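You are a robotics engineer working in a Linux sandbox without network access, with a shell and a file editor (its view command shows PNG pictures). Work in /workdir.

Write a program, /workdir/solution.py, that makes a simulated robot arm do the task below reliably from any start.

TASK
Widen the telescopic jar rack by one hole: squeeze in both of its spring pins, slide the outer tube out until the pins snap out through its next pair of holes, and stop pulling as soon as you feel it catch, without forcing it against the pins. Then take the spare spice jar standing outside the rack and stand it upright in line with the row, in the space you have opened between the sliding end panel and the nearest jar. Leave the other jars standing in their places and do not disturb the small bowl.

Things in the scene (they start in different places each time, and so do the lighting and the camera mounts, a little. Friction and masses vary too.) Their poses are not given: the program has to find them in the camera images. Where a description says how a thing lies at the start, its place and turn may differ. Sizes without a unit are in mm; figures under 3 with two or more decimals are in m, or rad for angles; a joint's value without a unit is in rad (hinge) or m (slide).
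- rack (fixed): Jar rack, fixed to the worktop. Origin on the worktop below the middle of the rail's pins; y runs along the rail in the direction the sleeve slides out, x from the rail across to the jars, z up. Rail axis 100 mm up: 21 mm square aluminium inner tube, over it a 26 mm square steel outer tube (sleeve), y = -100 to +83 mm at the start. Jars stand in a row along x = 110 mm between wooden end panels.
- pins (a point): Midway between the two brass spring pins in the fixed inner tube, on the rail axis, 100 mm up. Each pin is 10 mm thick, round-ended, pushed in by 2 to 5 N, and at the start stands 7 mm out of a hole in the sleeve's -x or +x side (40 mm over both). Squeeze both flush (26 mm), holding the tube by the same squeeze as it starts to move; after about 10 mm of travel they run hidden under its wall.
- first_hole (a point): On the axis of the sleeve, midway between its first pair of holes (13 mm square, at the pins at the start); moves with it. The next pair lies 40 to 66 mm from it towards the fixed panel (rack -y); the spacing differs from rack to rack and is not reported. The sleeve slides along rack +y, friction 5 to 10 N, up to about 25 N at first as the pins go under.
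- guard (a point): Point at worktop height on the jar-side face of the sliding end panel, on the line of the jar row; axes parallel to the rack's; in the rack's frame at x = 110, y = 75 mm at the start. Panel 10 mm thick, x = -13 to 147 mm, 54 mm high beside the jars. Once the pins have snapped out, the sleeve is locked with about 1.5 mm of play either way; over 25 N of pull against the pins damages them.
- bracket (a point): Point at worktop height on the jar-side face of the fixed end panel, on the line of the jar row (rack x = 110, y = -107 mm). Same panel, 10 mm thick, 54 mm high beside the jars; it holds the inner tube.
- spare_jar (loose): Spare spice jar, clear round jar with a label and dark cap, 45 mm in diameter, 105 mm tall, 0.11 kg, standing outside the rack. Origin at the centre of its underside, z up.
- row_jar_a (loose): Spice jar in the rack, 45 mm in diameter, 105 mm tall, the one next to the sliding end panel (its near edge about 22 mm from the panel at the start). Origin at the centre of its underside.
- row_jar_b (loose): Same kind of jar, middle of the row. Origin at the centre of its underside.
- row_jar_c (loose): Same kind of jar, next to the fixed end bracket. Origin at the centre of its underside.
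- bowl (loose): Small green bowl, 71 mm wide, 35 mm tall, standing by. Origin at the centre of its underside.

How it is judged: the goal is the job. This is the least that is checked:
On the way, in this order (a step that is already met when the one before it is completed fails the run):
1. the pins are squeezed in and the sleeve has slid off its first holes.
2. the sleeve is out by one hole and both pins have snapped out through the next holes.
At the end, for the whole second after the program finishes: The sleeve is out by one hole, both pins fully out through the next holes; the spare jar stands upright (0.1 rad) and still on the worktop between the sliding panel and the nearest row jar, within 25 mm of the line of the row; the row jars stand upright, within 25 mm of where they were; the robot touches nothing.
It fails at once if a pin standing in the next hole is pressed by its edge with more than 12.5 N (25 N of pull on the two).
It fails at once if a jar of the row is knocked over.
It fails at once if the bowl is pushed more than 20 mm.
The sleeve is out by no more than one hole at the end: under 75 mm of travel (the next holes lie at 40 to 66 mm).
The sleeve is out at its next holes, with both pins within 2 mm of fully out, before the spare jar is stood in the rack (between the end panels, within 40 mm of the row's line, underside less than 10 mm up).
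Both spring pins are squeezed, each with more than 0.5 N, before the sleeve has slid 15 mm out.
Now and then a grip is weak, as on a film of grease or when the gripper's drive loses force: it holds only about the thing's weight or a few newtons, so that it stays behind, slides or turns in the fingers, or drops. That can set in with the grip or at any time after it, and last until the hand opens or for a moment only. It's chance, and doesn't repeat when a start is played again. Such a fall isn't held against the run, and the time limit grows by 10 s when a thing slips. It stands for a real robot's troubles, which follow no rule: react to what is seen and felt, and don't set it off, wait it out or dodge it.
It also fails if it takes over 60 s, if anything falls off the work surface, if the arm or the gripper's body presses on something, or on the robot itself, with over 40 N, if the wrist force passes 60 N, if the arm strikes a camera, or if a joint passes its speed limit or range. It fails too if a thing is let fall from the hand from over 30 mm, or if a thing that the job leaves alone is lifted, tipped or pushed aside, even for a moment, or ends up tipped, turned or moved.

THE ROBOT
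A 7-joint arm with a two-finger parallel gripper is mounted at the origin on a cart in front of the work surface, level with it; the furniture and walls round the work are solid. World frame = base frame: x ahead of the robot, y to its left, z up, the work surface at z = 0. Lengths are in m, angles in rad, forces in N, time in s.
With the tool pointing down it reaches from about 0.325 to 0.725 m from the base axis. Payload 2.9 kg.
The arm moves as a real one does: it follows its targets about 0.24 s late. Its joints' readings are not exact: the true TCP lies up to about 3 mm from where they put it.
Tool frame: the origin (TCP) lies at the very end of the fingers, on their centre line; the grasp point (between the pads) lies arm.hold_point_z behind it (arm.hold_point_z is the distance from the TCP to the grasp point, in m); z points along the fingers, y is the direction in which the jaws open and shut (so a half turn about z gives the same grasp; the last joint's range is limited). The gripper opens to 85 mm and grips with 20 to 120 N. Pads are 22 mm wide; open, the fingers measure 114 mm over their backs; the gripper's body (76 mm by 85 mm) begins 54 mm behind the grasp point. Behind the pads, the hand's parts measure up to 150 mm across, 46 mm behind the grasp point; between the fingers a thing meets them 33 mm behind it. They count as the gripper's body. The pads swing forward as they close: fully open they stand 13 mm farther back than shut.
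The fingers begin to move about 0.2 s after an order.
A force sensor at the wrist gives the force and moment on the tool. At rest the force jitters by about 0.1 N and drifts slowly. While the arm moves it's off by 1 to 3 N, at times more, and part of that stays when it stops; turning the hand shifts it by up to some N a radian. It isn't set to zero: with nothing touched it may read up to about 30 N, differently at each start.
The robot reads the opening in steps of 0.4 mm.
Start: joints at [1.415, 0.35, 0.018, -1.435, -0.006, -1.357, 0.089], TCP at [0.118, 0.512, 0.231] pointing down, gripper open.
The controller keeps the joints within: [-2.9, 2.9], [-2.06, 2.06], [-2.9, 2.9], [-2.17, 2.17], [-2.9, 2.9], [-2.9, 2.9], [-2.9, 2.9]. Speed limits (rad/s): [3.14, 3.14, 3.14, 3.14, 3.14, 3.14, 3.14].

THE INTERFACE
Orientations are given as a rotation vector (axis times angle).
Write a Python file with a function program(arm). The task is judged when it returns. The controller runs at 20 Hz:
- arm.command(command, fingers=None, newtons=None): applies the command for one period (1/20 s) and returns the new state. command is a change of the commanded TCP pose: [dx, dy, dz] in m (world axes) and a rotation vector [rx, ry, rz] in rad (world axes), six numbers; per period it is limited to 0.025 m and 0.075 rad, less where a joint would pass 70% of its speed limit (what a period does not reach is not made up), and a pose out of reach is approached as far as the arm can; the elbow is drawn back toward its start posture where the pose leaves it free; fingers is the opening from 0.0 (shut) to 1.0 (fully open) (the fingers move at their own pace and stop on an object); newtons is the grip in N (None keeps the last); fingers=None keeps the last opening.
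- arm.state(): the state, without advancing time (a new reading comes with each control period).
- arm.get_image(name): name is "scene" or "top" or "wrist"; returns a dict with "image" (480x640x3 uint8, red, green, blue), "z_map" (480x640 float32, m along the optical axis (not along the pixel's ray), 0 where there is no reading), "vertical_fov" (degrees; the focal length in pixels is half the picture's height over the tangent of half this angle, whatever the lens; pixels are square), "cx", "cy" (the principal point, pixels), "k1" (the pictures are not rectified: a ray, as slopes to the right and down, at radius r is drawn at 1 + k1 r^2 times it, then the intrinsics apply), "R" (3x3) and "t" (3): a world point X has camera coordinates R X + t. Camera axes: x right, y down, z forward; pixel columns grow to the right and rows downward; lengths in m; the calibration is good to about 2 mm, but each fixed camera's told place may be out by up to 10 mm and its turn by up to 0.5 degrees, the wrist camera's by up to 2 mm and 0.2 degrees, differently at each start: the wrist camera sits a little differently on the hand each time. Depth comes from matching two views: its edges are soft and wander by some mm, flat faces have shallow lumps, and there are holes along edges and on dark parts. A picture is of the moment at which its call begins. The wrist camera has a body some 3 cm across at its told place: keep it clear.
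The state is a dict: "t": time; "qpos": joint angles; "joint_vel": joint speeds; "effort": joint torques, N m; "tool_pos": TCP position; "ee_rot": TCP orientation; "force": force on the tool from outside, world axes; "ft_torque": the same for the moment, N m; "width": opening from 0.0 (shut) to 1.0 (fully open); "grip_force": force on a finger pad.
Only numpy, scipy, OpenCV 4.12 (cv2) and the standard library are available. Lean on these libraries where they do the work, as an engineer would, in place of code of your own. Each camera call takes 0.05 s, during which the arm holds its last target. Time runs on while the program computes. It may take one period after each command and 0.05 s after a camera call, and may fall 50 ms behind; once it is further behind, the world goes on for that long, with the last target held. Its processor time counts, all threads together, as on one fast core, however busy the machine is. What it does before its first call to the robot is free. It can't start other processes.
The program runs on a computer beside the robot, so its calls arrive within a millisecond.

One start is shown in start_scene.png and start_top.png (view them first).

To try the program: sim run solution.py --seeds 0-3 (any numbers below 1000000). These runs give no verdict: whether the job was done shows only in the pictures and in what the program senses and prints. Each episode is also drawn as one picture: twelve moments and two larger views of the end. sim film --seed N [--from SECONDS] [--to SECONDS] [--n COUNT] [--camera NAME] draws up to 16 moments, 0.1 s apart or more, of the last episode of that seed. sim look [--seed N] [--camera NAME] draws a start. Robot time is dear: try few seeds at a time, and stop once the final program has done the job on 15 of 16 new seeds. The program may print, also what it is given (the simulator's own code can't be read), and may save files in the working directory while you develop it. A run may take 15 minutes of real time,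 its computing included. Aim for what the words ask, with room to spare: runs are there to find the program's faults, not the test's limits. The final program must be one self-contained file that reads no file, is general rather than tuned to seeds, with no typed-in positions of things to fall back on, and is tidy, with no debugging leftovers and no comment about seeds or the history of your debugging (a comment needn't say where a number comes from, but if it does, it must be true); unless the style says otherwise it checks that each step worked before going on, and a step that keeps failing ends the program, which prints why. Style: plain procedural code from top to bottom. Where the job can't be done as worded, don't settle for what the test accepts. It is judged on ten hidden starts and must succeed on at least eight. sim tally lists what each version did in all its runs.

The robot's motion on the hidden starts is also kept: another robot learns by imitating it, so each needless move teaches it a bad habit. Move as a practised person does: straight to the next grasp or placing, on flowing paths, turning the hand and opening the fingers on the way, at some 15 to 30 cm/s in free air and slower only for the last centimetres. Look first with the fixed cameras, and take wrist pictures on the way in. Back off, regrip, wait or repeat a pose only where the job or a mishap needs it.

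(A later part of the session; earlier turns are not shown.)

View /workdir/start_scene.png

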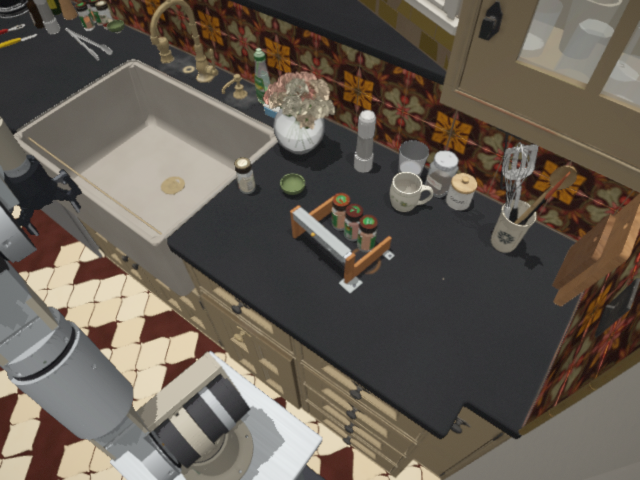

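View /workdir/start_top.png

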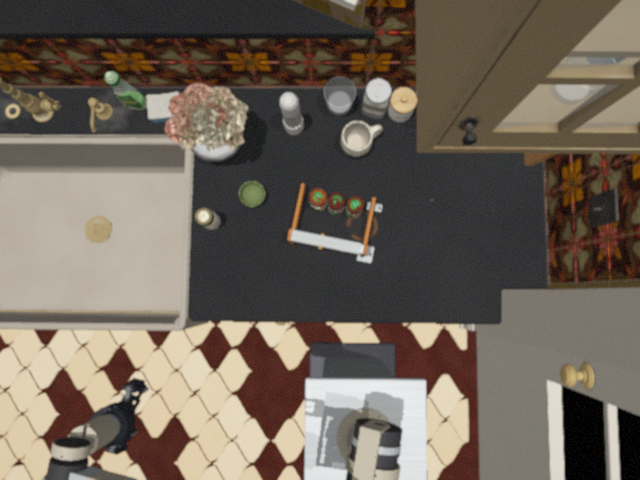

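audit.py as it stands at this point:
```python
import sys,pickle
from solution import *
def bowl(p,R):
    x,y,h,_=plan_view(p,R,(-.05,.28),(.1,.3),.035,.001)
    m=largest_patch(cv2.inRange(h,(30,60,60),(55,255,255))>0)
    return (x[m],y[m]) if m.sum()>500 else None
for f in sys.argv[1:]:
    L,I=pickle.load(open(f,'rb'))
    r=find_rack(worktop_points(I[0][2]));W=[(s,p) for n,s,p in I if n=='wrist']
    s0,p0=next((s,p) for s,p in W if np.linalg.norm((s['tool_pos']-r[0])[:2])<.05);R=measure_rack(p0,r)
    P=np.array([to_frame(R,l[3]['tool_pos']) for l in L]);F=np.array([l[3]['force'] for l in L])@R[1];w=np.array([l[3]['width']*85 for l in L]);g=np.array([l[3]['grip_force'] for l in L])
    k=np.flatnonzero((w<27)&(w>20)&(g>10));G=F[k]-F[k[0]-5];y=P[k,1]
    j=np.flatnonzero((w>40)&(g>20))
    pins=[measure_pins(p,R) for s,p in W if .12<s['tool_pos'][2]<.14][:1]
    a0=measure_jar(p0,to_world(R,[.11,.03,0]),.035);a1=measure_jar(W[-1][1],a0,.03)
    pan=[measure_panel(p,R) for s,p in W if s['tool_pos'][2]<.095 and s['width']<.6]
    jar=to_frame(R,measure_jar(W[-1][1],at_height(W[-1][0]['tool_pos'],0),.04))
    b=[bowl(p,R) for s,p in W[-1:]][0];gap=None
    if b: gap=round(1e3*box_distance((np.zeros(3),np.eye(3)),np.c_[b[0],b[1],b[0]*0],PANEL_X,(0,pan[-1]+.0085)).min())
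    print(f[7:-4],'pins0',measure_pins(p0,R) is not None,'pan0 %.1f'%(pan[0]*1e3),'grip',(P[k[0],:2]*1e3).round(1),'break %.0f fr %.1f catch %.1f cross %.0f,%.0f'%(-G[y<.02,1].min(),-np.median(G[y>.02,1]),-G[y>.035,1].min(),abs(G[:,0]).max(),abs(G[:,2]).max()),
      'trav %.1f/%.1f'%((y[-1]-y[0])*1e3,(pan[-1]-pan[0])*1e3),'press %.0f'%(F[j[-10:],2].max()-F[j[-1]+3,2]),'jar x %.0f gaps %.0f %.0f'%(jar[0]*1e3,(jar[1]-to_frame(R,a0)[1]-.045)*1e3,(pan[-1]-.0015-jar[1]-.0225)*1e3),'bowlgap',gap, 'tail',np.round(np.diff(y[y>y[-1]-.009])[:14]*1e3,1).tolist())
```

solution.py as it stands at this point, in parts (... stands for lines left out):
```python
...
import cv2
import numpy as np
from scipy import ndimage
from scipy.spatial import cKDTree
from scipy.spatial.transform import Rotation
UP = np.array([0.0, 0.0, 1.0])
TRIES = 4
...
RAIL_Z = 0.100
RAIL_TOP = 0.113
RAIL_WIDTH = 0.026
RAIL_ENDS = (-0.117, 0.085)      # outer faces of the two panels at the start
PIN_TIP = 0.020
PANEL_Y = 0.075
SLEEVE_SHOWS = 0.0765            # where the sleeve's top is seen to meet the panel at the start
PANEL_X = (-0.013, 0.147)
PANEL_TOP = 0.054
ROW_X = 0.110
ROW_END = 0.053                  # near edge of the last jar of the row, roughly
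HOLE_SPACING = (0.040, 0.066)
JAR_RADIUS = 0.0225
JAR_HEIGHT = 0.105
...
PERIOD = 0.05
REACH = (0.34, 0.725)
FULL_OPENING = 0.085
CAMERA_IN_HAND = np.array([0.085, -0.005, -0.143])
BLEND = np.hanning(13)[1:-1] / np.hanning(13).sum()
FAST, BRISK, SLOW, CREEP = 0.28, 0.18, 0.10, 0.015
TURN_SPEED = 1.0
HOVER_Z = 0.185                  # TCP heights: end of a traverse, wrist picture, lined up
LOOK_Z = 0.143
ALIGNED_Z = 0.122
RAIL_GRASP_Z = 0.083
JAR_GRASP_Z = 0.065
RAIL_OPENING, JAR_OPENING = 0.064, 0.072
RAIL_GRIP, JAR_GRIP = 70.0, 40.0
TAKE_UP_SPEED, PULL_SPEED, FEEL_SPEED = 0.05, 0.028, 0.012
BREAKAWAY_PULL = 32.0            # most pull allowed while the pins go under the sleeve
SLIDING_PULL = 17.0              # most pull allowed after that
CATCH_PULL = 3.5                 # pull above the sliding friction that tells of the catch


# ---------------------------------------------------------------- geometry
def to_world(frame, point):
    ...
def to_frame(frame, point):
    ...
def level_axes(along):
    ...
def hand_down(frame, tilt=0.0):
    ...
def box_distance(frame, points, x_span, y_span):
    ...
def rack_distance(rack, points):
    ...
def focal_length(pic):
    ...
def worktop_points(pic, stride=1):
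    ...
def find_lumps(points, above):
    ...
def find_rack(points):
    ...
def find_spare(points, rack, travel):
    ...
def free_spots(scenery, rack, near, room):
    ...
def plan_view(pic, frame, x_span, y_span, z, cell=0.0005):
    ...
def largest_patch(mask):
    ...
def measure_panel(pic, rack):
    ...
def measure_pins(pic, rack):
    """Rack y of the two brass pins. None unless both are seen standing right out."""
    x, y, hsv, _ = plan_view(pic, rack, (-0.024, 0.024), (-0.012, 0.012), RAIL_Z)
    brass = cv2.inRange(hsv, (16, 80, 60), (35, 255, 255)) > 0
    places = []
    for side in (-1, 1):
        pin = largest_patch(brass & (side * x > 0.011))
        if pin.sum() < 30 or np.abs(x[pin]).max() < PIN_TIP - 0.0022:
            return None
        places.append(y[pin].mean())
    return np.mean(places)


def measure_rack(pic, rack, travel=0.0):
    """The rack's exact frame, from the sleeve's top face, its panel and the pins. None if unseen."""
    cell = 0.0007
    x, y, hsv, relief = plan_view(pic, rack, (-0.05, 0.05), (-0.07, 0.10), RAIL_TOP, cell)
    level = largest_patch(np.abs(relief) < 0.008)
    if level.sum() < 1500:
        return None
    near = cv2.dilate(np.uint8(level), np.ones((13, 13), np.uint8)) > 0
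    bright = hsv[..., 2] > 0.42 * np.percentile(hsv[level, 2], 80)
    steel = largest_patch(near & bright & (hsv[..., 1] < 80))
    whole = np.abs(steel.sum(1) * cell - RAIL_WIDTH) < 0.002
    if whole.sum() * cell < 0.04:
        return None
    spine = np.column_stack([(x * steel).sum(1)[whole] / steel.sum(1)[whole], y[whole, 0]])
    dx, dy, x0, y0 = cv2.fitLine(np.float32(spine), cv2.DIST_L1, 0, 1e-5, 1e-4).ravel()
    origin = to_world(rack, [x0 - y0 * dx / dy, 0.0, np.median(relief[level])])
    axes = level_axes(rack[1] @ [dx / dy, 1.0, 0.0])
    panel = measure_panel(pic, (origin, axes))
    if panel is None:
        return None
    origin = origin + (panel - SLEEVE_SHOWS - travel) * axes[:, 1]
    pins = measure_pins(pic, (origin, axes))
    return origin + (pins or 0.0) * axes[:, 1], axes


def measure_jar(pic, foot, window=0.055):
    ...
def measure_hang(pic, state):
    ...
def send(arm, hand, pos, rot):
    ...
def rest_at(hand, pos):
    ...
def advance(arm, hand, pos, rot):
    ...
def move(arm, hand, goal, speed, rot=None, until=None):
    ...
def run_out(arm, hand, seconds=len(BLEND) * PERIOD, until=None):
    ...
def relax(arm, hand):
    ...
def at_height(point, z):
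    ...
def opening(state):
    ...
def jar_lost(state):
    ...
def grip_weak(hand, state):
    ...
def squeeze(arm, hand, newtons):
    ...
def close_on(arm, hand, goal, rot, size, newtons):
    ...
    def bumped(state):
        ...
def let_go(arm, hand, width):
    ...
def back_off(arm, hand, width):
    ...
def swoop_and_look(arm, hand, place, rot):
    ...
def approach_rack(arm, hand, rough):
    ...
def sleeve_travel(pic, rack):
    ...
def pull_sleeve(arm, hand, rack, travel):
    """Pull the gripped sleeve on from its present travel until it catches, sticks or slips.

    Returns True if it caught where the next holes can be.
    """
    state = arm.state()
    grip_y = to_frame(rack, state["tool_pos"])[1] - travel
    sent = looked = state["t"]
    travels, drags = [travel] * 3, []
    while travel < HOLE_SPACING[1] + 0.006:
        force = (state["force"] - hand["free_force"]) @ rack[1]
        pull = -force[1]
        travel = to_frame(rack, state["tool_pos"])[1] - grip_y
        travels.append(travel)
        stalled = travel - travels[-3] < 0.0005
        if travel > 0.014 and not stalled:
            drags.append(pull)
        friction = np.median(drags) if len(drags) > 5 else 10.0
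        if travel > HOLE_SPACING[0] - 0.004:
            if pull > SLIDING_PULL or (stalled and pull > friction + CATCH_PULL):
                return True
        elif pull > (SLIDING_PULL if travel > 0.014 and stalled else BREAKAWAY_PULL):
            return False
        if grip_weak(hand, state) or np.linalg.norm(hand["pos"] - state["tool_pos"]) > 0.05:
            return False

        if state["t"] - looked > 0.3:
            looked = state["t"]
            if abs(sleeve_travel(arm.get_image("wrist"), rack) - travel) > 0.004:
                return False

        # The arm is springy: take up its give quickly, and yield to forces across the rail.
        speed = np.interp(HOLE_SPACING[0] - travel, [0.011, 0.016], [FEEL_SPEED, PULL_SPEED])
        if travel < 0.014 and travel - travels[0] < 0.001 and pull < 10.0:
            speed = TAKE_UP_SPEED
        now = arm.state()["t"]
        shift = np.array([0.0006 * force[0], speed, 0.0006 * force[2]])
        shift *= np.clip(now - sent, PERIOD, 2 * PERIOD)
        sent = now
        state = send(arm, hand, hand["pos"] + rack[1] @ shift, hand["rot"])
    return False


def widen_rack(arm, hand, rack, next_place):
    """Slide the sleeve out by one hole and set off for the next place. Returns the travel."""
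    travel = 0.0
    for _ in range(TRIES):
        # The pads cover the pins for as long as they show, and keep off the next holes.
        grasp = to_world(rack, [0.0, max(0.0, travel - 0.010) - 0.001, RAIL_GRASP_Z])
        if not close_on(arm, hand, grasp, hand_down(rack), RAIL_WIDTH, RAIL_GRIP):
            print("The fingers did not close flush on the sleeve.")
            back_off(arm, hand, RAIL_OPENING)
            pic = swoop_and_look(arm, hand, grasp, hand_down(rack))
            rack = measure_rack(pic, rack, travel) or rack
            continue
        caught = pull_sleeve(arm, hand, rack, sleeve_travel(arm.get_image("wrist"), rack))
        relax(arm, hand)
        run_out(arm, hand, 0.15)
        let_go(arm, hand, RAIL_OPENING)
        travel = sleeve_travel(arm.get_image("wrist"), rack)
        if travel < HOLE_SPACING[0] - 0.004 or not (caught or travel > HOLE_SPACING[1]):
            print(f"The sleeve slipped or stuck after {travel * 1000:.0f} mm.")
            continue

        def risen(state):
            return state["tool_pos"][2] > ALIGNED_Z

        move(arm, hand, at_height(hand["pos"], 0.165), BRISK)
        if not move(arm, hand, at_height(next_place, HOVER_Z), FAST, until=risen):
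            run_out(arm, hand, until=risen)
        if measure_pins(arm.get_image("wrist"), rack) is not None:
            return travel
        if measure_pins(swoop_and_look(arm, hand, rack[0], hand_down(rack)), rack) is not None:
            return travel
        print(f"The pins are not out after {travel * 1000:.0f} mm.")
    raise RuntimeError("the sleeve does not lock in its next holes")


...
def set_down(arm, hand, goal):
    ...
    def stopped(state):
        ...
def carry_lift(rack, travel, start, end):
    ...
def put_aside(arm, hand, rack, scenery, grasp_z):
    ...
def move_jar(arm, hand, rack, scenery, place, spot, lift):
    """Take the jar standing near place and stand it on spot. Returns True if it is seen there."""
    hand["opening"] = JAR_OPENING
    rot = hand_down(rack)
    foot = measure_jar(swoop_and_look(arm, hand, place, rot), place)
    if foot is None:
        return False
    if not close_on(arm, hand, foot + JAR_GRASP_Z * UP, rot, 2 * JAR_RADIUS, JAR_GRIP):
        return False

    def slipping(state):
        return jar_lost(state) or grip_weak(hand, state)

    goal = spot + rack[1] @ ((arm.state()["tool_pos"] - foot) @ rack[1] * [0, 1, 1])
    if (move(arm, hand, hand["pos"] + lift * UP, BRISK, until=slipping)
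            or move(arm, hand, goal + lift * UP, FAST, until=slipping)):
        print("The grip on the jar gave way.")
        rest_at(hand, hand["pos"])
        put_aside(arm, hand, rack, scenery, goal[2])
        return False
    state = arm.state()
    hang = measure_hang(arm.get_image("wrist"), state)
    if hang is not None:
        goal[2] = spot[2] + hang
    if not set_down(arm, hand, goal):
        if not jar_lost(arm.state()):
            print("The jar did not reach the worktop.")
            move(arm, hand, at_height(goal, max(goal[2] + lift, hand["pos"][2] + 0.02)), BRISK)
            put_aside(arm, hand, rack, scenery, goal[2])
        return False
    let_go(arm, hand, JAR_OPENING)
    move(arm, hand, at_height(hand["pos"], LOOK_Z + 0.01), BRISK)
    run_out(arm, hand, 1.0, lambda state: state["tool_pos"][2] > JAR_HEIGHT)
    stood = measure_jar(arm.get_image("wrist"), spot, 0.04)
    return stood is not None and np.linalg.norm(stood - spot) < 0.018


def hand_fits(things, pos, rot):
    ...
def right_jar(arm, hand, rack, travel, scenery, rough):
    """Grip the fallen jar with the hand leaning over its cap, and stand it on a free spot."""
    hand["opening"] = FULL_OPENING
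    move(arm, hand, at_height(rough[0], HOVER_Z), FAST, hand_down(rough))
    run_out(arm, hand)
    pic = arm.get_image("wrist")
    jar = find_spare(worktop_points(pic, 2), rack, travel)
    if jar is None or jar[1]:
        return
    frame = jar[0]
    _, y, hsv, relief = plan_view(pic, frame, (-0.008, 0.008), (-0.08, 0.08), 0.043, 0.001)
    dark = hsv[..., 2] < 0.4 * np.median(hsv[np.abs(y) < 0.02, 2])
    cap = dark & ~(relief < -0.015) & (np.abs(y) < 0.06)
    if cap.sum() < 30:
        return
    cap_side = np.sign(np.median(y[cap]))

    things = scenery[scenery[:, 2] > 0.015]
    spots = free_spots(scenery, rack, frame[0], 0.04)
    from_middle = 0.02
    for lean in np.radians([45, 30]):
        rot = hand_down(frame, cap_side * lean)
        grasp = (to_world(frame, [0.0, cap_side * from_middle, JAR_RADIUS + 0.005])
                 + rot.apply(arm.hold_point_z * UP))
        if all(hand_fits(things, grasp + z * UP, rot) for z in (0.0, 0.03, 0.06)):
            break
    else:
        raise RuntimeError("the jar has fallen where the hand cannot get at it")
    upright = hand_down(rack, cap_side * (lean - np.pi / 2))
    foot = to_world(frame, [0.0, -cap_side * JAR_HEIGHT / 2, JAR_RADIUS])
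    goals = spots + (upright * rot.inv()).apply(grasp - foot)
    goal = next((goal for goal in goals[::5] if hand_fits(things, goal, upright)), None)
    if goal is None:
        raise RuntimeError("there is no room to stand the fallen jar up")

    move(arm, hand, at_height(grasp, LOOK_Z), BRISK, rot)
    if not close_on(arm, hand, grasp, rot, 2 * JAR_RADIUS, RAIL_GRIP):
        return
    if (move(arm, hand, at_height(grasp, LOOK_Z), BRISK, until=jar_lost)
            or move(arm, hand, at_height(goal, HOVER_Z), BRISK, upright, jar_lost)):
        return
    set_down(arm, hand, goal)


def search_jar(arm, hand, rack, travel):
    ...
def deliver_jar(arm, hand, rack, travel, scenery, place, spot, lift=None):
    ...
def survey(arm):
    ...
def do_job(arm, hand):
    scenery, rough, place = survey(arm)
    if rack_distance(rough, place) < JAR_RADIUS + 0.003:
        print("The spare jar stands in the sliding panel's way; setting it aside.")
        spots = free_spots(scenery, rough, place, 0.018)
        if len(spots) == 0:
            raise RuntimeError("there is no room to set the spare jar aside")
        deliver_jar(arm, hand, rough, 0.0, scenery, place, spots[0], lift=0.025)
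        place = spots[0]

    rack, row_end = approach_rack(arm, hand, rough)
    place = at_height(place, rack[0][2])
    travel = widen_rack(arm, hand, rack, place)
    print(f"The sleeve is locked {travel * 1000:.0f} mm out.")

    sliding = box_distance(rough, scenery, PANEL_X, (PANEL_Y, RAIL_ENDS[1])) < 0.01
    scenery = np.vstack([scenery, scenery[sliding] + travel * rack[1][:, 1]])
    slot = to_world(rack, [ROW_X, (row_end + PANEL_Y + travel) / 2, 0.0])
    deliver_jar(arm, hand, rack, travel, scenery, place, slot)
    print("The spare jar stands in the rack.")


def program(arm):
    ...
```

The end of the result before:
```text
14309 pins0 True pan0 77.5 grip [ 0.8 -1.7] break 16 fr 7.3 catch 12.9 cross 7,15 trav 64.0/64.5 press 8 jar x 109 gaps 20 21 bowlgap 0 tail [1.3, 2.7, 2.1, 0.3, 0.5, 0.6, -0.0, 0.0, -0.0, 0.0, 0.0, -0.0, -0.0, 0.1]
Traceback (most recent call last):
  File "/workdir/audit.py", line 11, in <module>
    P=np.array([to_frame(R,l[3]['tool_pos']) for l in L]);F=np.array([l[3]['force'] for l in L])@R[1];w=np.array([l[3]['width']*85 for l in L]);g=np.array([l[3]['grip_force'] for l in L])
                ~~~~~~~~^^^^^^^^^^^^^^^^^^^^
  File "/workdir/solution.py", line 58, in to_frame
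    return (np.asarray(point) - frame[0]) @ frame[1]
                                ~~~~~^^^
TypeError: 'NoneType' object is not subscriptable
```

```bash
cd /workdir; sed -i "s/<.05);R=measure_rack(p0,r)/<.05 and measure_rack(p,r));R=measure_rack(p0,r)/" audit.py
cat > t3.py <<'E'
import pickle
from solution import *
L,I=pickle.load(open('data/r_39209.pkl','rb'))
print([(n,round(s['t'],2),s['tool_pos'].round(3).tolist()) for n,s,p in I[:8]])
for n,s,p in I[:2]:
    P=worktop_points(p);r=find_rack(P);print(n,r and r[0],r and find_spare(P,r,0))
r=find_rack(worktop_points(I[0][2]))
for n,s,p in I[1:8]: print(measure_rack(p,r),measure_panel(p,r))
cv2.imwrite('z.png',np.hstack([p['image'][...,::-1] for n,s,p in I[3:6]]))
E
python3 t3.py; python3 audit.py data/r_{65995,94144,90995,47277,5864,79169}.pkl
```

View /workdir/z.png

```text
[('top', 0.0, [0.118, 0.512, 0.228]), ('wrist', 2.5, [0.583, 0.263, 0.19]), ('wrist', 4.65, [0.598, 0.251, 0.069]), ('wrist', 6.95, [0.592, 0.287, 0.113]), ('wrist', 8.15, [0.573, 0.114, 0.183]), ('wrist', 8.75, [0.565, 0.088, 0.166]), ('wrist', 10.45, [0.553, 0.083, 0.088]), ('wrist', 10.8, [0.553, 0.083, 0.088])]
top [0.56526334 0.08780129 0.        ] ((array([0.60946571, 0.2503984 , 0.        ]), array([[ 0.44587995,  0.89509277,  0.        ],
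       [-0.89509277,  0.44587995,  0.        ],
       [ 0.        ,  0.        ,  1.        ]])), True)
wrist None None
None 0.07250000000000004
None None
None None
None 0.07450000000000004
(array([0.55300166, 0.08458832, 0.00157471]), array([[ 0.99335391, -0.11509997,  0.        ],
       [ 0.11509997,  0.99335391,  0.        ],
       [-0.        ,  0.        ,  1.        ]])) 0.07500000000000004
(array([0.55366475, 0.08494733, 0.00172758]), array([[ 0.99335391, -0.11509997,  0.        ],
       [ 0.11509997,  0.99335391,  0.        ],
       [-0.        ,  0.        ,  1.        ]])) 0.07450000000000004
(array([0.55366475, 0.08494733, 0.00171576]), array([[ 0.99335391, -0.11509997,  0.        ],
       [ 0.11509997,  0.99335391,  0.        ],
       [-0.        ,  0.        ,  1.        ]])) 0.07450000000000004
65995 pins0 True pan0 76.5 grip [ 0.4 -1.8] break 14 fr 7.1 catch 13.1 cross 11,20 trav 45.2/45.5 press 8 jar x 111 gaps 11 12 bowlgap 84 tail [1.1, 1.7, 3.2, 1.5, 0.0, 0.0, 0.3, -0.0, -0.0, 0.0, 0.0, 0.0, 0.0, -0.0]
94144 pins0 True pan0 76.5 grip [ 0.7 -1.9] break 14 fr 7.3 catch 12.2 cross 4,14 trav 58.1/58.0 press 11 jar x 110 gaps 16 18 bowlgap 2 tail [0.8, 1.3, 2.8, 2.6, 0.7, 0.1, 0.0, 0.0, 0.0, 0.0, 0.0, -0.0, -0.0, -0.0]
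90995 pins0 True pan0 76.5 grip [ 1.  -1.7] break 16 fr 6.6 catch 8.0 cross 6,18 trav 72.5/55.5 press 9 jar x 109 gaps 27 3 bowlgap 1 tail [0.6, 0.5, 0.7, 1.0, 5.2, -0.1, 0.0, 0.0, 0.0, 0.0, 0.0, 0.0]
47277 pins0 True pan0 76.5 grip [ 0.7 -1.6] break 19 fr 8.5 catch 15.8 cross 14,16 trav 53.3/53.0 press 12 jar x 110 gaps 15 14 bowlgap None tail [0.8, 1.0, 1.8, 2.7, 0.6, 0.7, 0.7, -0.0, -0.0, 0.0, 0.0, 0.0, 0.0, -0.0]
5864 pins0 True pan0 76.0 grip [ 2.5 -1.6] break 17 fr 7.0 catch 14.6 cross 12,13 trav 41.4/41.5 press 16 jar x 109 gaps 7 8 bowlgap None tail [1.4, 2.1, 3.6, 1.3, 0.0, -0.0, -0.0, 0.0, 0.0, -0.0, -0.0, 0.0, 0.0, 0.0]
79169 pins0 True pan0 78.0 grip [ 0.2 -1.6] break 16 fr 7.6 catch 12.8 cross 7,14 trav 56.6/57.0 press 9 jar x 110 gaps 16 17 bowlgap None tail [0.8, 1.2, 2.6, 2.9, 0.8, 0.0, 0.0, 0.0, -0.0, 0.0, -0.0, -0.0, -0.0, 0.0]
```

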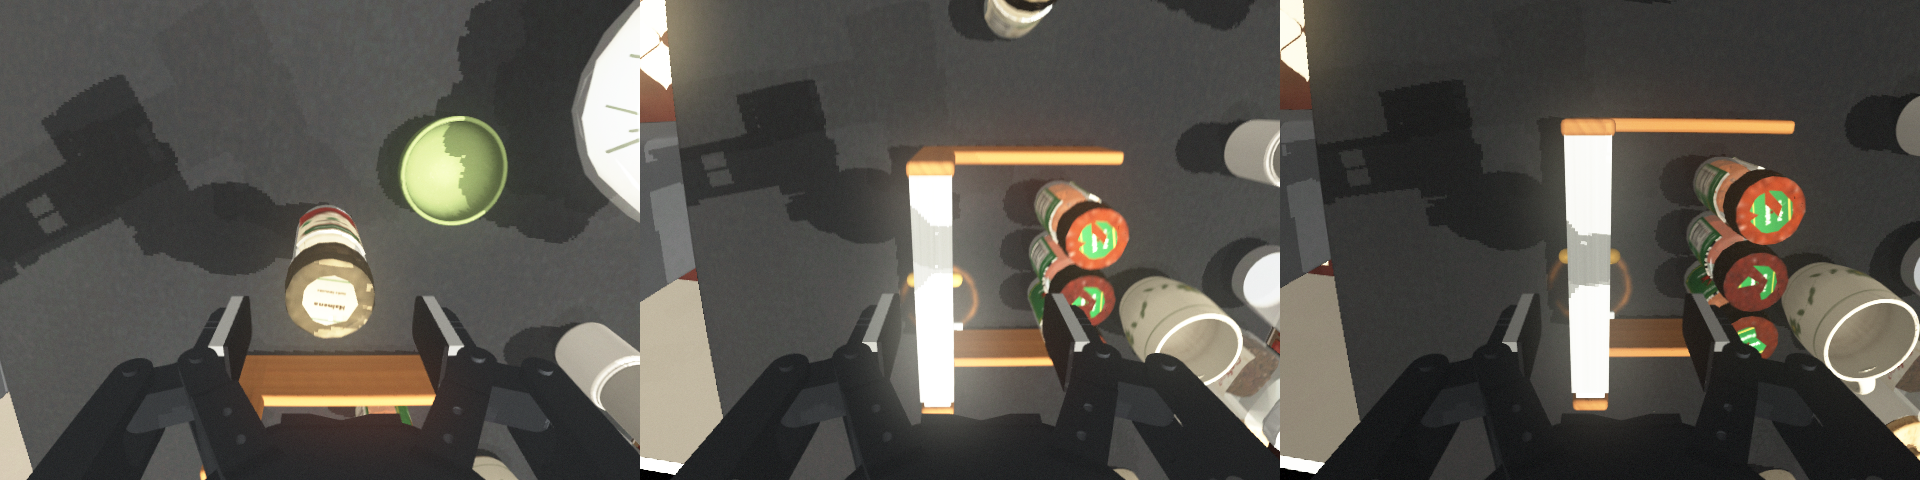

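```bash
cd /workdir; cp solution.py old.py; python3 - <<'E'
s=open('solution.py').read()
i=s.index("    near = cv2.dilate(np.uint8(level)");j=s.index("    origin = to_world(rack, [x0")
s=s[:i]+'''    # The edge away from the camera stands out against the worktop, with no side face beside it.
    far = np.sign(x[level].mean() - to_frame(rack, -pic["R"].T @ pic["t"])[0])
    whole = np.abs(level.sum(1) * cell - RAIL_WIDTH) < 0.006
    middle = (x * level).sum(1) / np.maximum(level.sum(1), 1)
    darkening = -far * ndimage.gaussian_filter(np.float32(hsv[..., 2]), 1.0, order=(0, 1))
    darkening *= np.abs(far * (x - middle[:, None]) - RAIL_WIDTH / 2) < 0.005
    weight = np.maximum(darkening - 0.5 * darkening.max(1, keepdims=True), 0.0) + 1e-9
    edge = (x * weight).sum(1) / weight.sum(1)
    spine = np.column_stack([edge - far * RAIL_WIDTH / 2, y[:, 0]])[whole]
    if len(spine) * cell < 0.05:
        return None
    dx, dy, x0, y0 = cv2.fitLine(np.float32(spine), cv2.DIST_L1, 0, 1e-5, 1e-4).ravel()
    if np.median(np.abs((spine - [x0, y0]) @ [dy, -dx])) > 0.0007:
        return None
'''+s[j:]
s=s.replace("from the sleeve's top face, its panel","from the sleeve's edge, its panel")
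open('solution.py','w').write(s)
E
cat > t4.py <<'E'
import pickle,glob,old
from solution import *
def bowl(p,R):
    x,y,h,_=plan_view(p,R,(-.05,.28),(.1,.3),.035,.0005)
    m=largest_patch(cv2.inRange(h,(30,45,60),(55,255,255))>0)
    if m.sum()<2000: return None
    c=max(cv2.findContours(m.astype('u1'),cv2.RETR_EXTERNAL,cv2.CHAIN_APPROX_NONE)[0],key=len)[:,0]
    ok=ndimage.minimum_filter(h[...,2],9)[c[:,1],c[:,0]]>0;c=c[ok]
    q=np.c_[x[c[:,1],c[:,0]],y[c[:,1],c[:,0]]]
    from scipy.optimize import least_squares
    r=least_squares(lambda a:np.linalg.norm(q-a,axis=1)-.0355,[x[m].mean(),y[m].mean()+.005],loss='cauchy',f_scale=.0005)
    return (r.x*1e3).round(1).tolist()
for f in sorted(glob.glob('data/r_*.pkl')):
    L,I=pickle.load(open(f,'rb'))
    r=find_rack(worktop_points(I[0][2]));W=[(s,p) for n,s,p in I if n=='wrist']
    N=[(s,p) for s,p in W if np.linalg.norm((s['tool_pos']-r[0])[:2])<.05]
    R=measure_rack(N[0][1],r);O=old.measure_rack(N[0][1],r) or old.measure_rack(N[1][1],r)
    print(f,(to_frame(O,R[0])*1e3).round(1),round(np.degrees(R[1][:,1]@O[1][:,0]),2),measure_pins(N[0][1],R) is not None,'bowl',bowl(N[0][1],R),bowl(W[-3][1],R),bowl(W[-1][1],R))
    if '90995' in f: print([measure_panel(p,R) for s,p in W])
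E
python3 t4.py | sed 's/np.float64//g;s/0000000[0-9]*//g'
```

```text
data/r_14309.pkl [0.2 0.1 0. ] 0.35 True bowl [159.5, 167.0] [164.6, 180.6] [164.8, 179.6]
data/r_1496.pkl [-0.1  0.   0. ] -0.08 True bowl None [181.6, 246.3] [180.9, 245.9]
data/r_27515.pkl [ 0.2 -0.   0. ] -0.02 True bowl None None [125.8, 245.9]
data/r_39209.pkl [-0.4 -0.5 -0.1] 0.15 True bowl None [142.2, 248.1] [141.1, 246.4]
data/r_47277.pkl [0.2 0.  0. ] -0.07 True bowl None None None
data/r_5864.pkl [0.3 0.1 0. ] -0.04 True bowl None None None
data/r_65995.pkl [ 2.8 -1.8 -0.1] 0.11 True bowl None [161.2, 251.5] [162.7, 250.7]
data/r_74498.pkl [0.5 0.  0. ] -0.29 True bowl None None None
data/r_79169.pkl [ 0.5 -0.   0. ] 0.04 True bowl None [127.9, 321.5] None
data/r_90995.pkl [0.3 0.  0. ] -0.24 True bowl [28.8, 176.7] [28.8, 177.4] [31.1, 175.5]
[(0.076), (0.0765), (0.0765), (0.0765), (0.0795), (0.096), (0.106), (0.1125), (0.1145), (0.1145), (0.1145), (0.1145), (0.1145), (0.1185), (0.123), (0.127), (0.132), (0.132), None, None, (0.132)]
data/r_94046.pkl [0.2 0.1 0. ] -0.0 True bowl [164.7, 165.1] [166.3, 165.9] [165.0, 165.3]
data/r_94144.pkl [ 0.4 -0.   0. ] -0.06 True bowl [172.9, 168.4] [172.2, 169.2] [174.4, 168.1]
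```

```bash
cd /workdir; cat > t5.py <<'E'
import pickle,old
from solution import *
T=[]
for f in ('65995','14309','74498'):
    L,I=pickle.load(open(f'data/r_{f}.pkl','rb'));r=find_rack(worktop_points(I[0][2]));p=I[1][2]
    for R in (old.measure_rack(p,r),measure_rack(p,r)):
        x,y,h,rel=plan_view(p,R,(-.035,.035),(-.1,.1),RAIL_TOP,.00025);a=cv2.cvtColor(h,cv2.COLOR_HSV2BGR)
        a[(abs(abs(x)-.013)<.00013)&(np.sin(y*2000)>0)]=(0,0,255);T.append(a)
        print(to_frame(R,-p['R'].T@p['t']),to_frame(R,r[0]))
cv2.imwrite('z.png',np.hstack(T))
E
python3 t5.py
```

View /workdir/z.png

```text
Traceback (most recent call last):
  File "/workdir/t5.py", line 7, in <module>
    x,y,h,rel=plan_view(p,R,(-.035,.035),(-.1,.1),RAIL_TOP,.00025);a=cv2.cvtColor(h,cv2.COLOR_HSV2BGR)
              ~~~~~~~~~^^^^^^^^^^^^^^^^^^^^^^^^^^^^^^^^^^^^^^^^^^^
  File "/workdir/solution.py", line 189, in plan_view
    seen = to_world(frame, np.dstack([x, y, np.full_like(x, z)])) @ pic["R"].T + pic["t"]
           ~~~~~~~~^^^^^^^^^^^^^^^^^^^^^^^^^^^^^^^^^^^^^^^^^^^^^^
  File "/workdir/solution.py", line 54, in to_world
    return frame[0] + np.asarray(point) @ frame[1].T
           ~~~~~^^^
TypeError: 'NoneType' object is not subscriptable
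```

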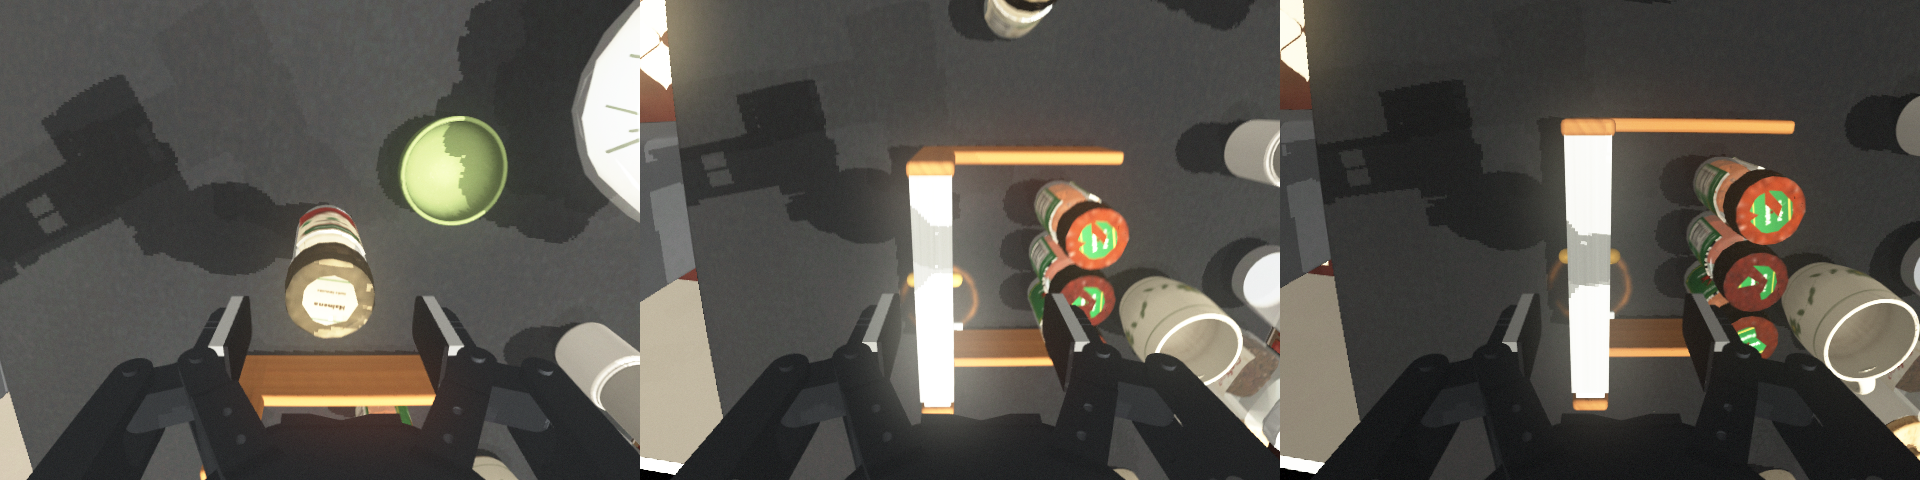

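```bash
cd /workdir; cat > t5.py <<'E'
import pickle,old,glob
from solution import *
for f in sorted(glob.glob('data/r_*.pkl')):
    L,I=pickle.load(open(f,'rb'));r=find_rack(worktop_points(I[0][2]))
    N=[(s,p) for n,s,p in I if n=='wrist' and np.linalg.norm((s['tool_pos']-r[0])[:2])<.05][:3]
    R=measure_rack(N[0][1],r);print(f,end=' ')
    for s,p in N:
        Q=measure_rack(p,r);print((to_frame(R,s['tool_pos'])*1e3).round(),Q and ((to_frame(R,Q[0])*1e3).round(1).tolist(),float(np.degrees(Q[1][:,1]@R[1][:,0]).round(2))),end=' | ')
    print()
    if '65995' in f:
      T=[]
      for s,p in N:
        x,y,h,rel=plan_view(p,R,(-.035,.035),(-.1,.1),RAIL_TOP,.00025);a=cv2.cvtColor(h,cv2.COLOR_HSV2BGR)
        a[(abs(abs(x)-.013)<.00013)&(np.sin(y*2000)>0)]=(0,0,255);T.append(a)
cv2.imwrite('z.png',np.hstack(T))
E
python3 t5.py
```

View /workdir/z.png

```text
data/r_14309.pkl [-19.  16. 189.] ([0.0, 0.0, 0.0], -0.0) | [ 1. -2. 86.] ([-0.2, 1.2, 0.6], -0.37) | [ 1. -2. 86.] ([-0.2, 1.2, 0.7], -0.4) | 
data/r_1496.pkl [ -2.  27. 183.] ([0.0, 0.0, 0.0], 0.0) | [ 1. -1. 86.] ([0.5, 0.0, -0.1], -0.1) | [ 1. -1. 86.] ([0.4, 0.0, -0.1], -0.02) | 
data/r_27515.pkl [ -5.   5. 155.] ([0.0, 0.0, 0.0], 0.0) | [ 0. -3. 87.] ([0.5, -0.0, 0.1], 0.09) | [ 0. -3. 86.] ([0.9, 0.0, 0.1], -0.31) | 
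data/r_39209.pkl [ 23.  27. 181.] ([0.0, 0.0, 0.0], 0.0) | [ 12.   3. 165.] ([0.2, 0.5, 0.1], -0.16) | [ 1. -1. 87.] ([1.4, 0.8, 0.2], -0.15) | 
data/r_47277.pkl [-17.  22. 189.] ([0.0, 0.0, 0.0], 0.0) | [ 0. -2. 85.] ([0.4, -0.4, 0.7], -0.14) | [ 0. -1. 85.] ([0.3, 0.1, 0.7], -0.04) | 
data/r_5864.pkl [-20.  22. 187.] ([0.0, 0.0, 0.0], 0.0) | [ 2. -2. 85.] ([0.7, -0.5, 0.4], -0.09) | [ 2. -2. 85.] ([0.7, -0.5, 0.3], -0.13) | 
data/r_65995.pkl [-36.  12. 188.] ([0.0, 0.0, 0.0], 0.0) | [-12.  -2. 165.] ([-2.6, 1.8, 0.1], -0.17) | [-2. -0. 86.] ([-2.0, 2.0, 0.1], -0.52) | 
data/r_74498.pkl [-26.  27. 187.] ([0.0, 0.0, 0.0], 0.0) | [ 1. -2. 85.] ([0.1, -0.0, 0.4], -0.03) | [ 0. -2. 85.] ([0.0, -0.0, 0.4], -0.04) | 
data/r_79169.pkl [-22.  19. 189.] ([0.0, 0.0, 0.0], 0.0) | [-0. -2. 85.] ([-0.6, 1.4, 0.5], -0.03) | [-0. -2. 85.] ([-0.6, 1.4, 0.5], -0.04) | 
data/r_90995.pkl [-26.   7. 187.] ([0.0, 0.0, 0.0], -0.0) | [ -3.  -8. 163.] ([-0.1, 0.1, 0.1], 0.04) | [ 1. -2. 86.] ([0.1, -0.3, 0.0], -0.03) | 
data/r_94046.pkl [-19.  33. 187.] ([0.0, 0.0, 0.0], -0.0) | [ 2. -1. 86.] ([0.5, -0.2, -0.3], -0.2) | [ 2. -2. 86.] ([0.5, -0.2, -0.3], -0.27) | 
data/r_94144.pkl [-17.  30. 188.] ([0.0, 0.0, 0.0], -0.0) | [ 0. -2. 86.] ([0.7, -0.2, 0.4], -0.05) | [ 0. -2. 86.] ([0.7, -0.2, 0.4], -0.06) |
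```

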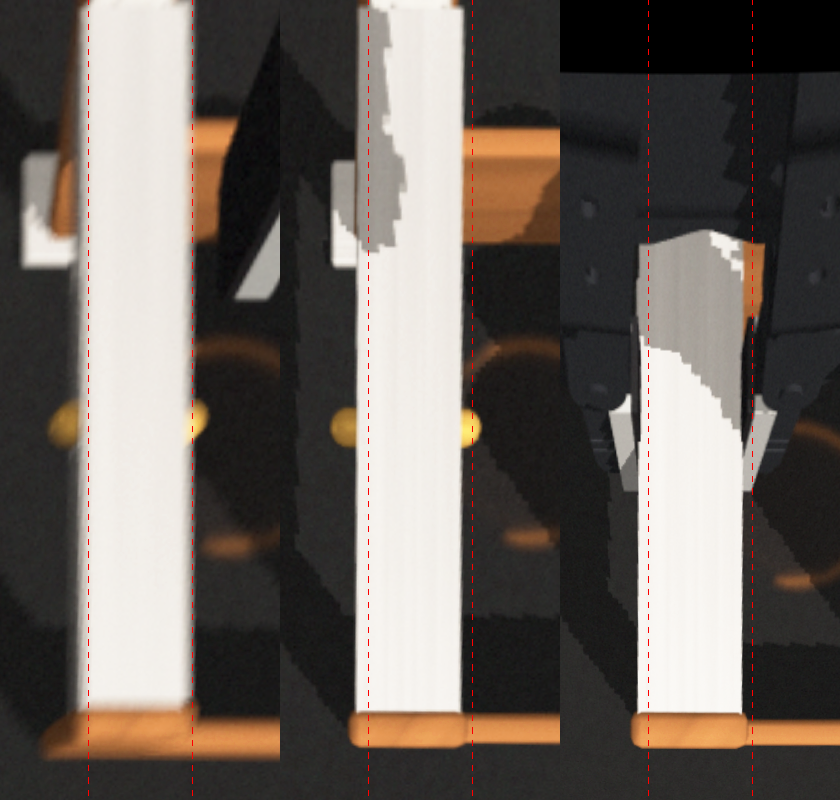

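```bash
cd /workdir; python3 - <<'E'
s=open('solution.py').read()
def rep(a,b):
    global s
    assert s.count(a)==1,a
    s=s.replace(a,b)
rep("HOVER_Z = 0.185 ","HOVER_Z = 0.192 ")
rep("LOOK_Z = 0.143","LOOK_Z = 0.133")
rep("ALIGNED_Z = 0.122\n","ALIGNED_Z = 0.122\nCLEAR_Z = 0.160                  # and the height at which it may set off sideways\n")
rep("LOOK_Z + 0.01","CLEAR_Z");rep('hand["pos"], 0.165)','hand["pos"], CLEAR_Z)')
s=s.replace("at_height(grasp, LOOK_Z)","at_height(grasp, CLEAR_Z)")
rep("0.05, 0.028, 0.012","0.05, 0.028, 0.011")
rep("[0.011, 0.016]","[0.015, 0.021]")
rep("""    sent = looked = state["t"]
""","""    sent, checked = state["t"], travel
""")
rep("""        if state["t"] - looked > 0.3:
            looked = state["t"]
            if abs(sleeve_travel(arm.get_image("wrist"), rack) - travel) > 0.004:
""","""        # Every few millimetres, see that the sleeve is keeping up with the hand.
        if travel - checked > 0.005:
            checked = travel
            if travel - sleeve_travel(arm.get_image("wrist"), rack) > 0.0035:
""")
rep("(16, 80, 60)","(16, 60, 60)")
rep("""    sliding = box_distance(rough""","""    swept = box_distance(rough, scenery, PANEL_X, (RAIL_ENDS[1] + 0.02, RAIL_ENDS[1] + travel)) == 0
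    if np.sum(scenery[swept, 2] > 0.015) > 3:
        print("Something stood in the sliding panel's path and may have been nudged.")
    sliding = box_distance(rough""")
open('solution.py','w').write(s)
E
cat > inj.py <<'E'

_p2=program
def program(arm):
    st=dict(n=0,m=0,done=False,sd=False)
    class B:
        hold_point_z=arm.hold_point_z
        def state(s): return arm.state()
        def get_image(s,n): return arm.get_image(n)
        def command(s,c,fingers=None,newtons=None):
            q=arm.state()
            if q['grip_force']>30 and q['width']<.35 or st['m']: st['m']+=1
            if SLEEVE and st['m']>SLEEVE and not st['sd']:
                if fingers>0: st['sd']=True
                else: fingers=.33
            if q['grip_force']>30 and q['width']>.45 or st['n']: st['n']+=1
            if MODE=='drop' and AT<st['n']<AT+5: fingers=.62
            r=arm.command(c,fingers,newtons)
            if SLEEVE and st['m']>SLEEVE and not st['sd']: r=dict(r,grip_force=70.)
            if MODE=='weak' and st['n']>AT and not st['done']:
                if fingers>0: st['done']=True
                r=dict(r,grip_force=4.)
            return r
    _p2(B())
E
(cat solution.py; echo "MODE='drop';AT=18;SLEEVE=0"; cat inj.py rec.py) > fault_drop.py
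(cat solution.py; echo "MODE='weak';AT=22;SLEEVE=22"; cat inj.py rec.py) > fault_weak.py
sim run fault_drop.py --seeds 2,6; sim run fault_weak.py --seeds 5
```

```text
seed 2: stopped at 22.10 s: the program stopped with an error, or used up its computing time (22.1 s)
  peaks (forces smoothed over 0.04 s; joint_speed as a share of its limit): {'wrist_N': 16.52, 'joint_speed': 0.27}
  printed:
    Traceback (most recent call last):
      File "/workdir/fault_drop.py", line 784, in program
        pickle.dump((L,I),open(name,'wb'));print(name)
        ~~~~~~~~~~~^^^^^^^^^^^^^^^^^^^^^^^
    OSError: [Errno 27] File too large
    The sleeve is locked 57 mm out.
    The grip on the jar gave way.
    The jar did not get to its place; looking for it.
    Stopped: the spare jar is not to be seen at rest within reach.
seed 6: ran (37.05 s)
  peaks (forces smoothed over 0.04 s; joint_speed as a share of its limit): {'wrist_N': 19.93, 'joint_speed': 0.34}
  printed:
    The sleeve is locked 67 mm out.
    The grip on the jar gave way.
    The jar did not get to its place; looking for it.
    The spare jar stands in the rack.
    data/r_60244.pkl
seed 2 drawn, picture: /workdir/pics/film_23_2.png
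seed 6 drawn, picture: /workdir/pics/film_23_6.png
2 run
seed 5: ran (26.55 s)
  peaks (forces smoothed over 0.04 s; joint_speed as a share of its limit): {'wrist_N': 18.23, 'joint_speed': 0.28}
  printed:
    The sleeve slipped or stuck after 32 mm.
    The sleeve is locked 43 mm out.
    The grip on the jar gave way.
    The jar did not get to its place; looking for it.
    The spare jar stands in the rack.
    data/r_81146.pkl
seed 5 drawn, picture: /workdir/pics/film_24_5.png
1 run
```

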